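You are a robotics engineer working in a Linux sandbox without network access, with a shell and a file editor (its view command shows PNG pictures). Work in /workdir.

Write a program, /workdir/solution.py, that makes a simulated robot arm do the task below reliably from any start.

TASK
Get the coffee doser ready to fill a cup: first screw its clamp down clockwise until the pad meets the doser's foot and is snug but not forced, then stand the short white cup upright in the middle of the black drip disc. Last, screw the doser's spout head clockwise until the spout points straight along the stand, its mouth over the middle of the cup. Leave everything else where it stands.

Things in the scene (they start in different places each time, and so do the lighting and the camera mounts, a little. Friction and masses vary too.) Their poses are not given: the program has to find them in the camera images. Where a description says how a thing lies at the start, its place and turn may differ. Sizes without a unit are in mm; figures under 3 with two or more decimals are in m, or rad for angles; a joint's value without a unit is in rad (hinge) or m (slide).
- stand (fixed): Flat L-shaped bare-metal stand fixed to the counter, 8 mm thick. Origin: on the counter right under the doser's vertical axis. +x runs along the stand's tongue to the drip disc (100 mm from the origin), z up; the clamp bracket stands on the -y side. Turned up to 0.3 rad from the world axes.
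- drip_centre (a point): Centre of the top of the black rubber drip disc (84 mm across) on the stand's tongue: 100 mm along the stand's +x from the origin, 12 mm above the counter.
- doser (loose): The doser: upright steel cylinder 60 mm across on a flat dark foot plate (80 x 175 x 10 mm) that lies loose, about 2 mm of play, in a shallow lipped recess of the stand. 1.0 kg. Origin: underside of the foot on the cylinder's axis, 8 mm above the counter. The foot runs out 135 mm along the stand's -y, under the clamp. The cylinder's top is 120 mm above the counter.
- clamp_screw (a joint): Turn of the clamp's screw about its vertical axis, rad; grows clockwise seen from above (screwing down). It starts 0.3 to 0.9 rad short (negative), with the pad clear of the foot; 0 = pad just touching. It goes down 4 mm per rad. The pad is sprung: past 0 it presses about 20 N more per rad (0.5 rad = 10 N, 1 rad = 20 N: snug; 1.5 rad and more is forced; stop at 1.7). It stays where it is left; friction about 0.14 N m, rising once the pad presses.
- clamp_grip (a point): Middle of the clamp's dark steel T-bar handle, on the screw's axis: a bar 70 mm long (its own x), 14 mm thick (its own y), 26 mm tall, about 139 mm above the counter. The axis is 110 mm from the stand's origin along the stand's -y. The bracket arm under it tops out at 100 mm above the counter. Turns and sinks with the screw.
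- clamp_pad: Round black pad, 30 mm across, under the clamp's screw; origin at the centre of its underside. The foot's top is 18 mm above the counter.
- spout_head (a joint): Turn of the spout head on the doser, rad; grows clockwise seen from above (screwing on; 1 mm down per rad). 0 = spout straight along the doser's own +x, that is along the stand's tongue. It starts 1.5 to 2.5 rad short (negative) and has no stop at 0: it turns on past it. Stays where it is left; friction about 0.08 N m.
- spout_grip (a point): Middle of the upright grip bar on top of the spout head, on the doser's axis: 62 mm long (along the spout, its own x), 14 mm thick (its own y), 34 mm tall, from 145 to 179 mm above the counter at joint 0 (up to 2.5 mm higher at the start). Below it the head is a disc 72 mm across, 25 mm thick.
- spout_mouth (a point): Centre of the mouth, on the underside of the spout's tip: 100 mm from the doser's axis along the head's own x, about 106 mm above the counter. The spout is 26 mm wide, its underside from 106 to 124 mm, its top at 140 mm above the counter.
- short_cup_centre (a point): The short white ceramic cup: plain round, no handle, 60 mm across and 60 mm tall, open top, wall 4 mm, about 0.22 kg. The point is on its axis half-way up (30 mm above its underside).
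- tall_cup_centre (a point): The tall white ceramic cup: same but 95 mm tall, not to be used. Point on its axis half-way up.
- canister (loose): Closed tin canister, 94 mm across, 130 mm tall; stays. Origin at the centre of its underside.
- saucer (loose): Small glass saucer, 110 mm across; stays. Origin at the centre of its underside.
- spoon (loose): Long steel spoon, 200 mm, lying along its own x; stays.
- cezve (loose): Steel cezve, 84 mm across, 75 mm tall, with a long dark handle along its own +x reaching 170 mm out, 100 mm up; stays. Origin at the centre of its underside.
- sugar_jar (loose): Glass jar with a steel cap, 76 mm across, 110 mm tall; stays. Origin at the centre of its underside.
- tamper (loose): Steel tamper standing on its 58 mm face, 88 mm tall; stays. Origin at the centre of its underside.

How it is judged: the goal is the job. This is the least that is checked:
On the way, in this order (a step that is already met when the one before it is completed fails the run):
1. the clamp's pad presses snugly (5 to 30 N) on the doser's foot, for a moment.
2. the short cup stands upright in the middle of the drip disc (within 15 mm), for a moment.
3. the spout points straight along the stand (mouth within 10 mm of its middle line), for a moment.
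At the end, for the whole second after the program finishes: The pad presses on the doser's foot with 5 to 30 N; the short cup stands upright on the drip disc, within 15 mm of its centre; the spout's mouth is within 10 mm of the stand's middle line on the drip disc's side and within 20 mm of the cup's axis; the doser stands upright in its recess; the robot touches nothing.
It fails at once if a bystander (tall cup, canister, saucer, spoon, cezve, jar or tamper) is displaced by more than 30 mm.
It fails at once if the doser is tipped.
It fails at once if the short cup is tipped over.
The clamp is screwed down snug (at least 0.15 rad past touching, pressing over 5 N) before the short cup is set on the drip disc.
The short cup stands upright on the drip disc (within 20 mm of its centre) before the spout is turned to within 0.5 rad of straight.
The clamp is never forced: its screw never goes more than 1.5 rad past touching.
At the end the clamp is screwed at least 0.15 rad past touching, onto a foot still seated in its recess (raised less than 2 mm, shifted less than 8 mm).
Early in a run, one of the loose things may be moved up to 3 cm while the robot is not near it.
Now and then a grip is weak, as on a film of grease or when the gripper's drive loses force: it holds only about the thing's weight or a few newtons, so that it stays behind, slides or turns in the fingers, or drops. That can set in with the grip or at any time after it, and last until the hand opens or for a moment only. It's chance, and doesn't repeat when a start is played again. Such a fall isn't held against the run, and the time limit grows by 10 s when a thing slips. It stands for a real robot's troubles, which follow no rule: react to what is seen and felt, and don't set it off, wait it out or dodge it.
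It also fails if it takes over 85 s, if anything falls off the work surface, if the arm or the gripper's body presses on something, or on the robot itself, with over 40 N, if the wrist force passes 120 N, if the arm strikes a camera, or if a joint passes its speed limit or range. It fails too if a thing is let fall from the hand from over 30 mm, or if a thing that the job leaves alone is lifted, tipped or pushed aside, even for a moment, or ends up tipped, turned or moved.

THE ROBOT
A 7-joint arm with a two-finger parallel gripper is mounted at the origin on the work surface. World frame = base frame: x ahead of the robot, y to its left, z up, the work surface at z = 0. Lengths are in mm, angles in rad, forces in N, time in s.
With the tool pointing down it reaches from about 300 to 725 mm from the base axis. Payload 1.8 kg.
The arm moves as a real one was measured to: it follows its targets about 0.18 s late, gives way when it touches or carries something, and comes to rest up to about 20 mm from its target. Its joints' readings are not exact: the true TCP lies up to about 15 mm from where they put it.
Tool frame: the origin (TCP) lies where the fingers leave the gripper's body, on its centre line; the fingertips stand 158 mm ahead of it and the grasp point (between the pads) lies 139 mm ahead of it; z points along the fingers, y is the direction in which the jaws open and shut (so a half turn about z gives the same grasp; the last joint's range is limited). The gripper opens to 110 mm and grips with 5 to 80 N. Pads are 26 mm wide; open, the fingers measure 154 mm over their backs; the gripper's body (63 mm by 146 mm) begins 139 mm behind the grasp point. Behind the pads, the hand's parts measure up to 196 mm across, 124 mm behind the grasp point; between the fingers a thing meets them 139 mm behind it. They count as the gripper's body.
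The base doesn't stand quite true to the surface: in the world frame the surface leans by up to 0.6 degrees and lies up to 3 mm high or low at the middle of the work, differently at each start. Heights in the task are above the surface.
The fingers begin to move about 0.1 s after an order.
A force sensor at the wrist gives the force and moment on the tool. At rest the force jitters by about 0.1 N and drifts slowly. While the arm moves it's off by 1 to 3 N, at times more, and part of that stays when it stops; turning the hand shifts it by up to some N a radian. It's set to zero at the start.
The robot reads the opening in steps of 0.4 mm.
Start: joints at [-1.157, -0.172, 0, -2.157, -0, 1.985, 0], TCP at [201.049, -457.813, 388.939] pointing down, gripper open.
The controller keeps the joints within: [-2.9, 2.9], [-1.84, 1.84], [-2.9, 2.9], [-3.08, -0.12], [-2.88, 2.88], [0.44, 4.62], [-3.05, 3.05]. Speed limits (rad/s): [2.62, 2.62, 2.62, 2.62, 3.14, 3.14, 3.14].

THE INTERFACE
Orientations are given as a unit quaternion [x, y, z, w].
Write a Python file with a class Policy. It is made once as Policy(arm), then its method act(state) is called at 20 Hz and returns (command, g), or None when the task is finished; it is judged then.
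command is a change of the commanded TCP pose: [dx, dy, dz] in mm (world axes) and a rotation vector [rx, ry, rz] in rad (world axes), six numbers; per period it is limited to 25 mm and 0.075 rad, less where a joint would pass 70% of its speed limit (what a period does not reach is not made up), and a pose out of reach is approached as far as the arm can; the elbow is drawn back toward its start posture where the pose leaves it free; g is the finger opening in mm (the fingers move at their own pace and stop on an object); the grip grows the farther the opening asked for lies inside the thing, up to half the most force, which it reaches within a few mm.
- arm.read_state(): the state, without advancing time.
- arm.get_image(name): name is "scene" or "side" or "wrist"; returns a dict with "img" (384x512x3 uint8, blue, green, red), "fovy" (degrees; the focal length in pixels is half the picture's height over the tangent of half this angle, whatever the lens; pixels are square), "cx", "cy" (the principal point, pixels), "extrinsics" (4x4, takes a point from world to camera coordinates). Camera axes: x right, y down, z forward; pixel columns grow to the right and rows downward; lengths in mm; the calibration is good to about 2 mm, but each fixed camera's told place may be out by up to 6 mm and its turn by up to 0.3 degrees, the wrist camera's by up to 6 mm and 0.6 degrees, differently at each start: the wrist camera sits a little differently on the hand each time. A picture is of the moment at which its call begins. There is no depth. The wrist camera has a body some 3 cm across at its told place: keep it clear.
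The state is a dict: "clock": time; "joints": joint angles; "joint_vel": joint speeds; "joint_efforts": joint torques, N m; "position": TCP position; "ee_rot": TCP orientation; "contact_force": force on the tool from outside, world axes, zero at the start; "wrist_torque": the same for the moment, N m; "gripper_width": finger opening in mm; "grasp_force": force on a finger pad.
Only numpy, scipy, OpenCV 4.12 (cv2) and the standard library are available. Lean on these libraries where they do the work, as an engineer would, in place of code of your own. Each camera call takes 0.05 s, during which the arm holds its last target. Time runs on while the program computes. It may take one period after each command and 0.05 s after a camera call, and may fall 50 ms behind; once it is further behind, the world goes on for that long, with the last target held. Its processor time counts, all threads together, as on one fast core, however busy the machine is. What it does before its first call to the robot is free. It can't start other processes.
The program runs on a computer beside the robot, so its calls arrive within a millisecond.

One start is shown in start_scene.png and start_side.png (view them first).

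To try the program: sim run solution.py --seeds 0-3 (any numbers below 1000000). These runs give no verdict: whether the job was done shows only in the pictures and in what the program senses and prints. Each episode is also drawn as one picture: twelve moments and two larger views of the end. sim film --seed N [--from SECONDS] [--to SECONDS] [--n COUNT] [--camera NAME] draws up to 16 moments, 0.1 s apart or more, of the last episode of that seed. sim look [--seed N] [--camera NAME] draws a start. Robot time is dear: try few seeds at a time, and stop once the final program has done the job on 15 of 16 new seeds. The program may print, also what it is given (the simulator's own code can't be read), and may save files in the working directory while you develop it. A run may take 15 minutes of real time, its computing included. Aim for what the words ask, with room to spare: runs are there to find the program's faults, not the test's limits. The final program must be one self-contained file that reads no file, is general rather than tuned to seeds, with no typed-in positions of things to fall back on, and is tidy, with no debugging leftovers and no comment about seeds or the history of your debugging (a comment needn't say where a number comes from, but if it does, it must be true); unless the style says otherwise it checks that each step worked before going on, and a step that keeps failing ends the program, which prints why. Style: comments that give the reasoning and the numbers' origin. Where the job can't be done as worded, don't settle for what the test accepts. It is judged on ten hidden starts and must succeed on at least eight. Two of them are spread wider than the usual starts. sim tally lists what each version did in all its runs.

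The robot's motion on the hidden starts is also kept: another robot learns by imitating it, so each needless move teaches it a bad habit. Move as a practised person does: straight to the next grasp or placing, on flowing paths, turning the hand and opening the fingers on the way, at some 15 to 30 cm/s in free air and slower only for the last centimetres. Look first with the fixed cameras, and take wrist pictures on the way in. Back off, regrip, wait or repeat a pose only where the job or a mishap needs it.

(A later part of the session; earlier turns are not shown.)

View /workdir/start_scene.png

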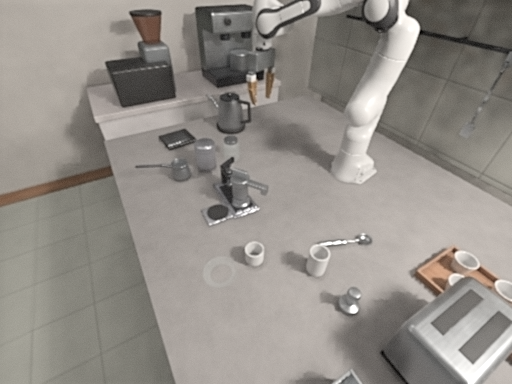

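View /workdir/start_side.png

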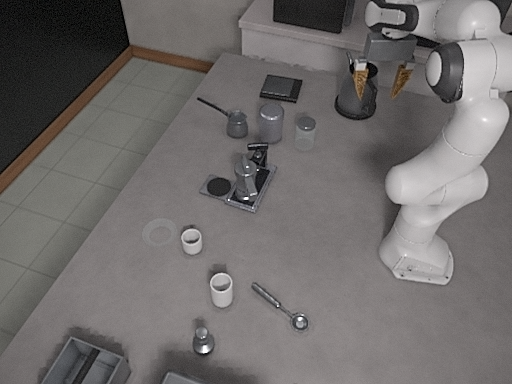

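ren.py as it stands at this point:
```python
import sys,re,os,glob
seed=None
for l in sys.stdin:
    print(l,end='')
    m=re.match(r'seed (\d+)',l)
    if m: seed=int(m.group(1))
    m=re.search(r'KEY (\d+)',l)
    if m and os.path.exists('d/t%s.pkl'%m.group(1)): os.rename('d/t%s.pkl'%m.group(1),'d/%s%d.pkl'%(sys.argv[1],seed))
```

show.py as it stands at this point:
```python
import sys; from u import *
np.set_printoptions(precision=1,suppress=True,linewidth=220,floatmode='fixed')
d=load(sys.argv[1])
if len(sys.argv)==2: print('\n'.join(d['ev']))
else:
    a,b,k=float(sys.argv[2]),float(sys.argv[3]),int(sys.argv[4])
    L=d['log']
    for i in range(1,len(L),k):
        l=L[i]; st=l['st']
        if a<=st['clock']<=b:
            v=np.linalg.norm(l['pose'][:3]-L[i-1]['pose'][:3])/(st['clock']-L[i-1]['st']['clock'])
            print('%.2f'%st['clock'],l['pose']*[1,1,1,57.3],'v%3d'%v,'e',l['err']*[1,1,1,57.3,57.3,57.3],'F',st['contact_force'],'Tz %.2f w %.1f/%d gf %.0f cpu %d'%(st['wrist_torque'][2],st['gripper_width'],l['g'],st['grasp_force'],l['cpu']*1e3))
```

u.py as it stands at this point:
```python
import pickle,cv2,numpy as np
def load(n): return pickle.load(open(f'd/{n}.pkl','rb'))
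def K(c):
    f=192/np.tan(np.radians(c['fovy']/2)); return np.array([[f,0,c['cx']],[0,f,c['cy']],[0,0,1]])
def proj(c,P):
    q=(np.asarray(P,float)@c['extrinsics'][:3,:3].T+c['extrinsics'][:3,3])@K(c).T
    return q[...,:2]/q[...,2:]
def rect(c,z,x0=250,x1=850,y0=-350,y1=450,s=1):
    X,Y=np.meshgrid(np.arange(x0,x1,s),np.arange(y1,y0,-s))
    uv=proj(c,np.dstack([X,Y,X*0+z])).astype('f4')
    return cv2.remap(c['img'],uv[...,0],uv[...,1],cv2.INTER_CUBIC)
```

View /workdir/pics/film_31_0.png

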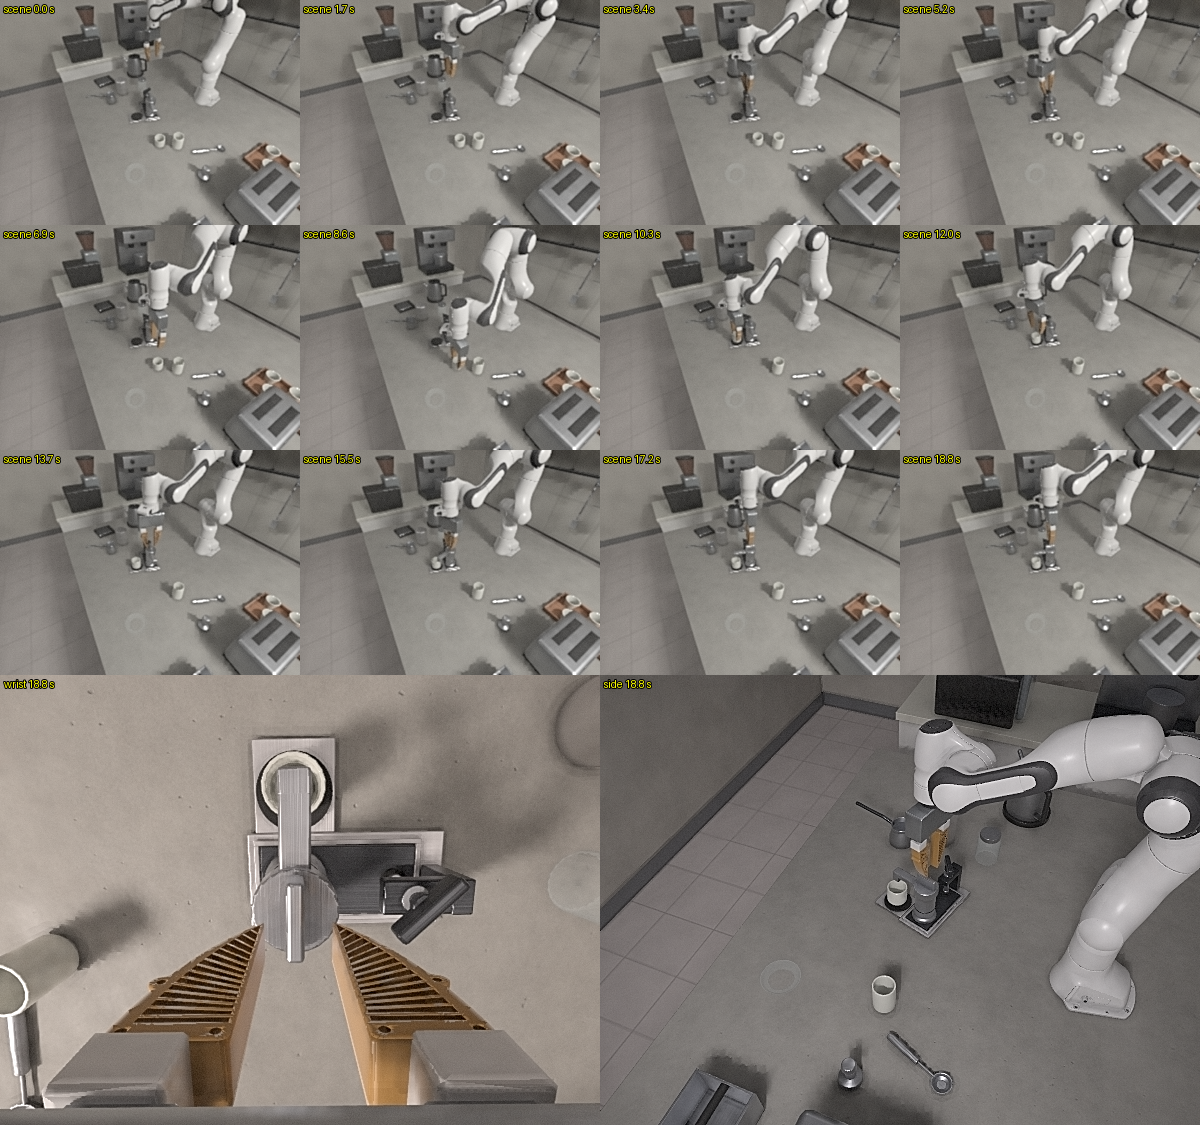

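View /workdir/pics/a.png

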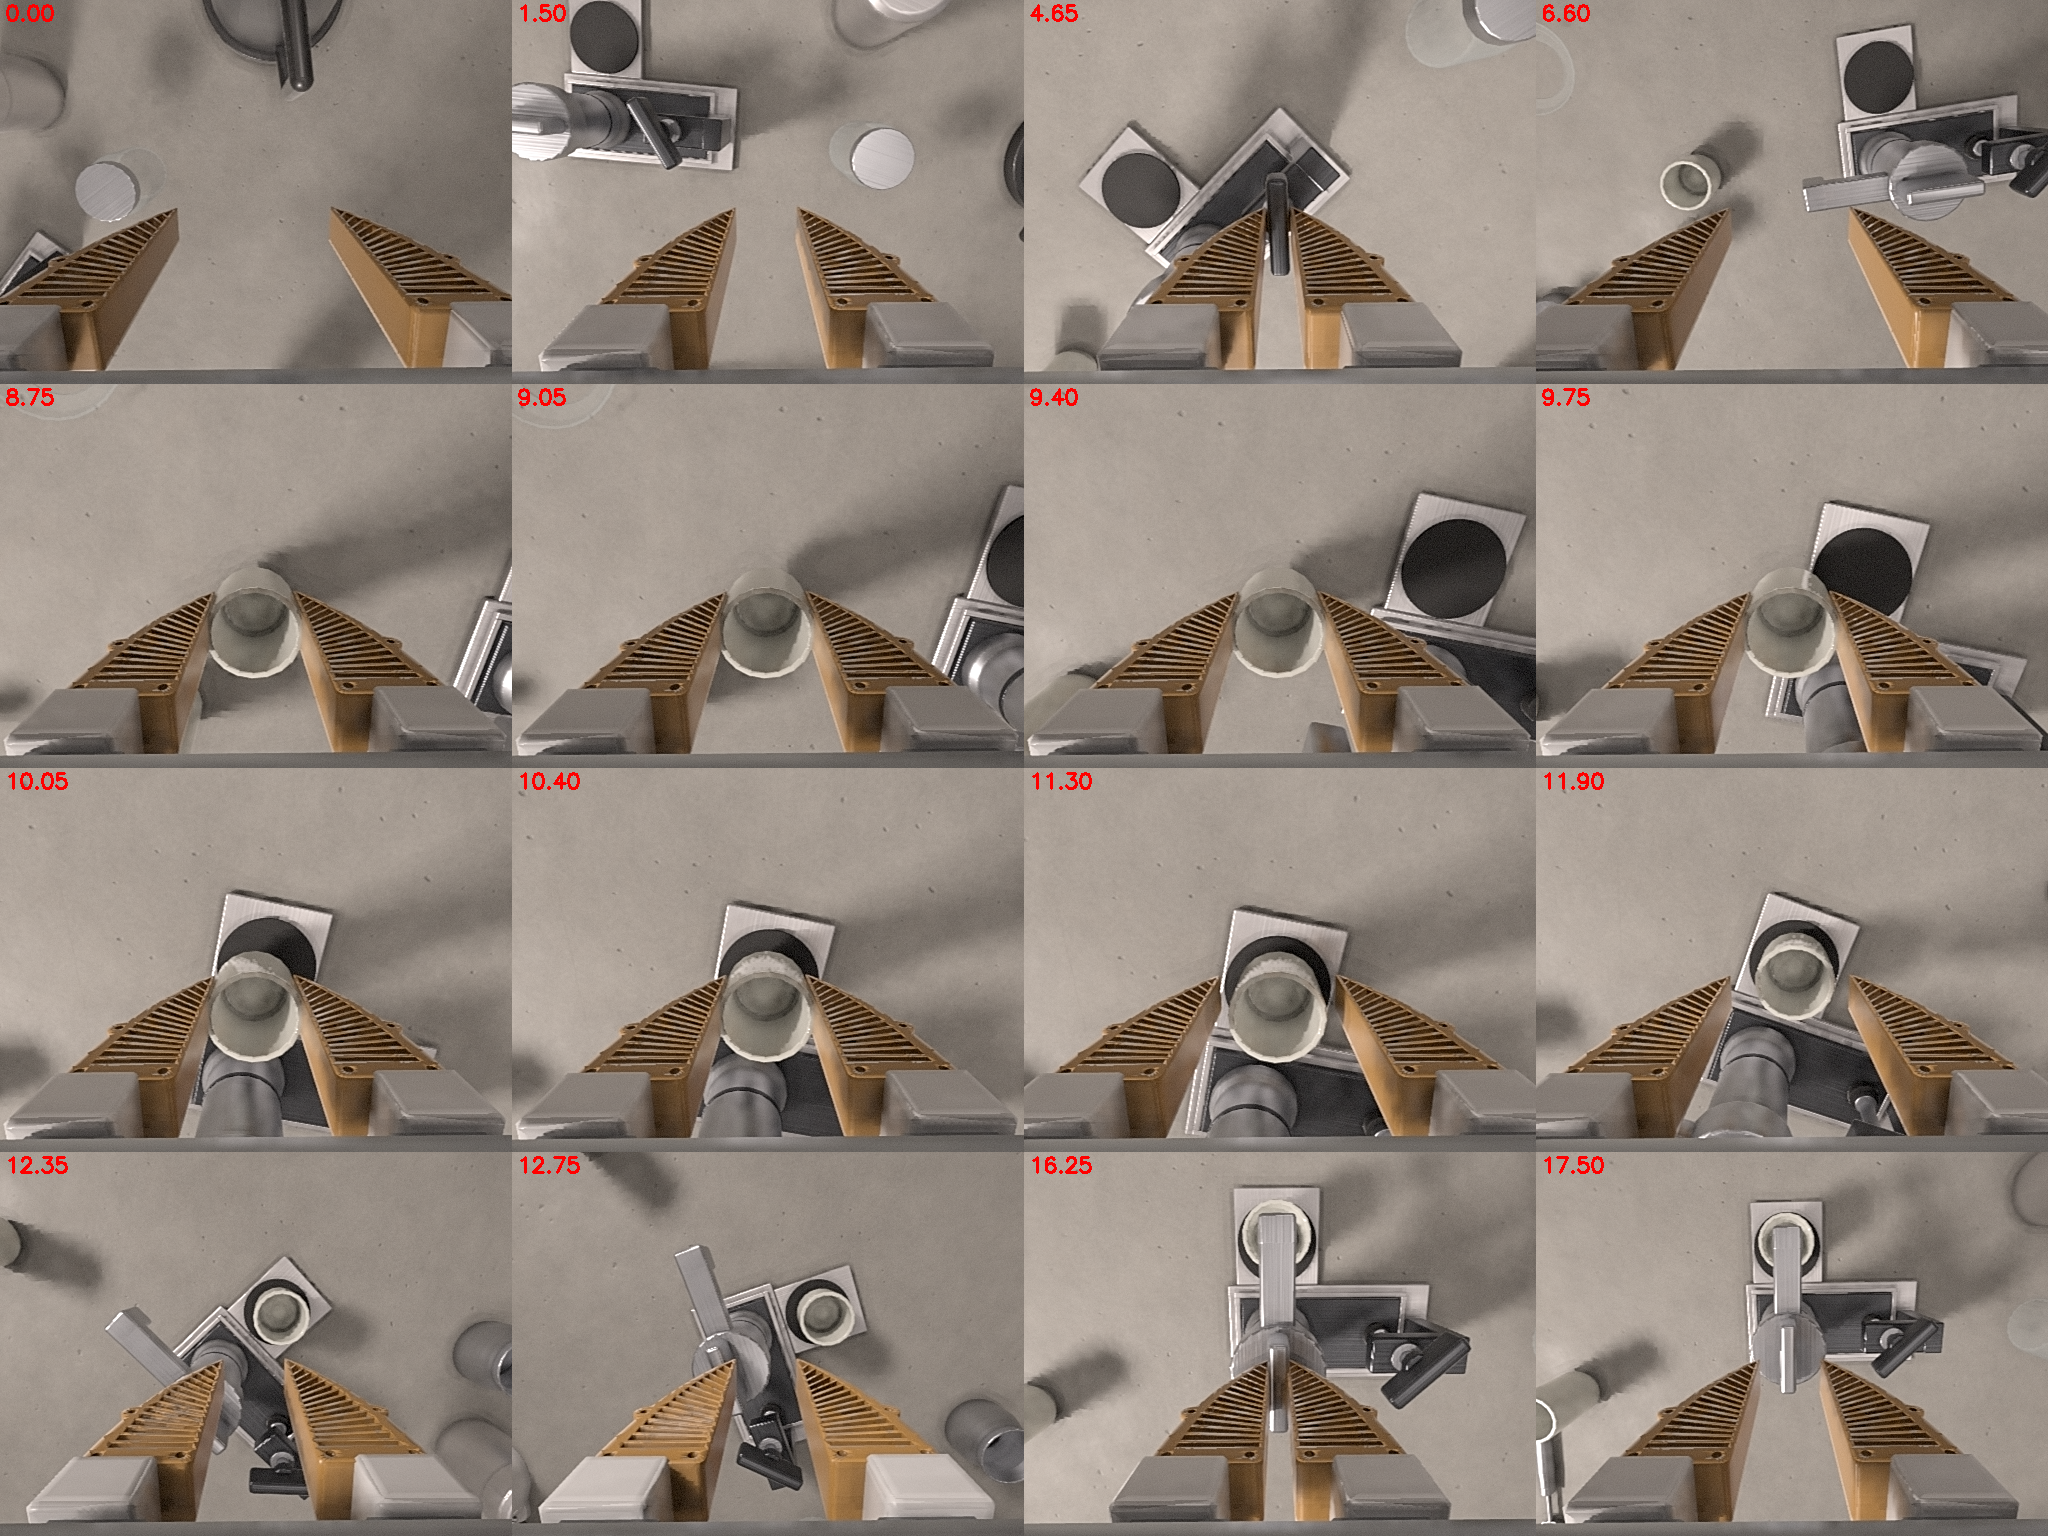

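```bash
cd /workdir; cat head.py vis.py mot.py dbg.py > pr.py; cat >> pr.py <<'E'
def _run(s):
    s.survey()
    def look():
        v=s.wrist_view(); ok=s.see_stand(v); s.see_lever(v,BAR,0,1.25); s.see_lever(v,SPOUT,1.1,2.9); return ok
    g=lambda: s.lever_pose(BAR,s.stand[BAR],0)+UP*35
    yield from s.approach(g,0,44,look,'x')
    yield from s.until(s.now+.3); look()
    top=s.stand[2]+152+4*s.stand[BAR]
    s.opening=0; yield from s.until(s.now+.4)
    s.steer(g()-UP*25,20); f=s.force[2]
    while s.force[2]-f<4 and s.now<s.plan.end+.5: yield
    print('touch: tips-top',s.servo.pose[2]-19-top,s.force[2]-f,s.stand[2])
    s.halt(); s.steer(g()); s.opening=44; yield from s.until(s.plan.end+.3)
    for dz in (12,7,2):
        s.steer(s.lever_pose(BAR,s.stand[BAR],0)+UP*dz,60); yield from s.until(s.plan.end+.5)
        s.servo.free[:]=0; s.opening=0; yield from s.until(s.now+.5)
        print('tips below top',top-(s.servo.pose[2]-19),'w',s.width); s.wrist_view()
        yield from s.set_fingers(30); s.servo.free[:]=1
Policy.run=_run
E
sim run pr.py --seeds 2,3 | python3 ren.py p; python3 show.py p2; python3 - <<'E'
from u import *
d=load('r0'); w=[p for p in d['pics'] if p[0]=='wrist']
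a=[w[3][2]['img'][90:210,392:512],w[12][2]['img'][230:350,200:320],w[15][2]['img'][130:250,310:430],w[2][2]['img'][160:280,195:315]]
cv2.imwrite('pics/a.png',cv2.resize(np.uint8(255*(np.hstack(a)/255)**.6),None,fx=4,fy=4,interpolation=cv2.INTER_CUBIC))
E
```

View /workdir/pics/a.png

```text
seed 2: ran (12.15 s)
  peaks (forces smoothed over 0.04 s; joint_speed as a share of its limit): {'wrist_N': 7.29, 'joint_speed': 0.19}
  printed:
    touch: tips-top 1.0723090079485758 7.0058507697520485 1.1123020162401978
    tips below top 9.70899936412627 w 11.718000000000002
    tips below top 13.72125393882419 w 11.718000000000002
    tips below top 19.489122317833875 w 18.522000000000002
    KEY 4398075 t=10.7
seed 3: ran (11.65 s)
  peaks (forces smoothed over 0.04 s; joint_speed as a share of its limit): {'wrist_N': 5.79, 'joint_speed': 0.21}
  printed:
    touch: tips-top 1.9228352465714806 5.706359742733161 -0.4401267844851151
    tips below top 8.962960747897654 w 11.718000000000002
    tips below top 13.056672157718054 w 11.718000000000002
    tips below top 18.05196192918467 w 18.144000000000002
    KEY 4379803 t=10.2
seed 2 drawn, picture: /workdir/pics/film_33_2.png
seed 3 drawn, picture: /workdir/pics/film_33_3.png
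2 run
2.30 stand True [614.22  26.36   0.58] [-14.82  -0.66  -0.31] 0.869 237 hand [ 504.67 -141.02  242.47    0.03]
2.30   lever clamp True 0.6 -> 0.736 [2844.34  231.35    1.  ]
2.30   lever spout True 2.0 -> 1.836 [3377.13  149.1     0.69]
3.45 stand True [614.73  28.14   1.11] [-14.91   0.09  -0.17] 0.906 267 hand [588.02 -79.35 189.37   0.48]
3.45   lever clamp True 0.736 -> 0.744 [2620.59  222.24    1.  ]
3.45   lever spout True 1.836 -> 1.844 [3534.51   70.23    1.  ]
```

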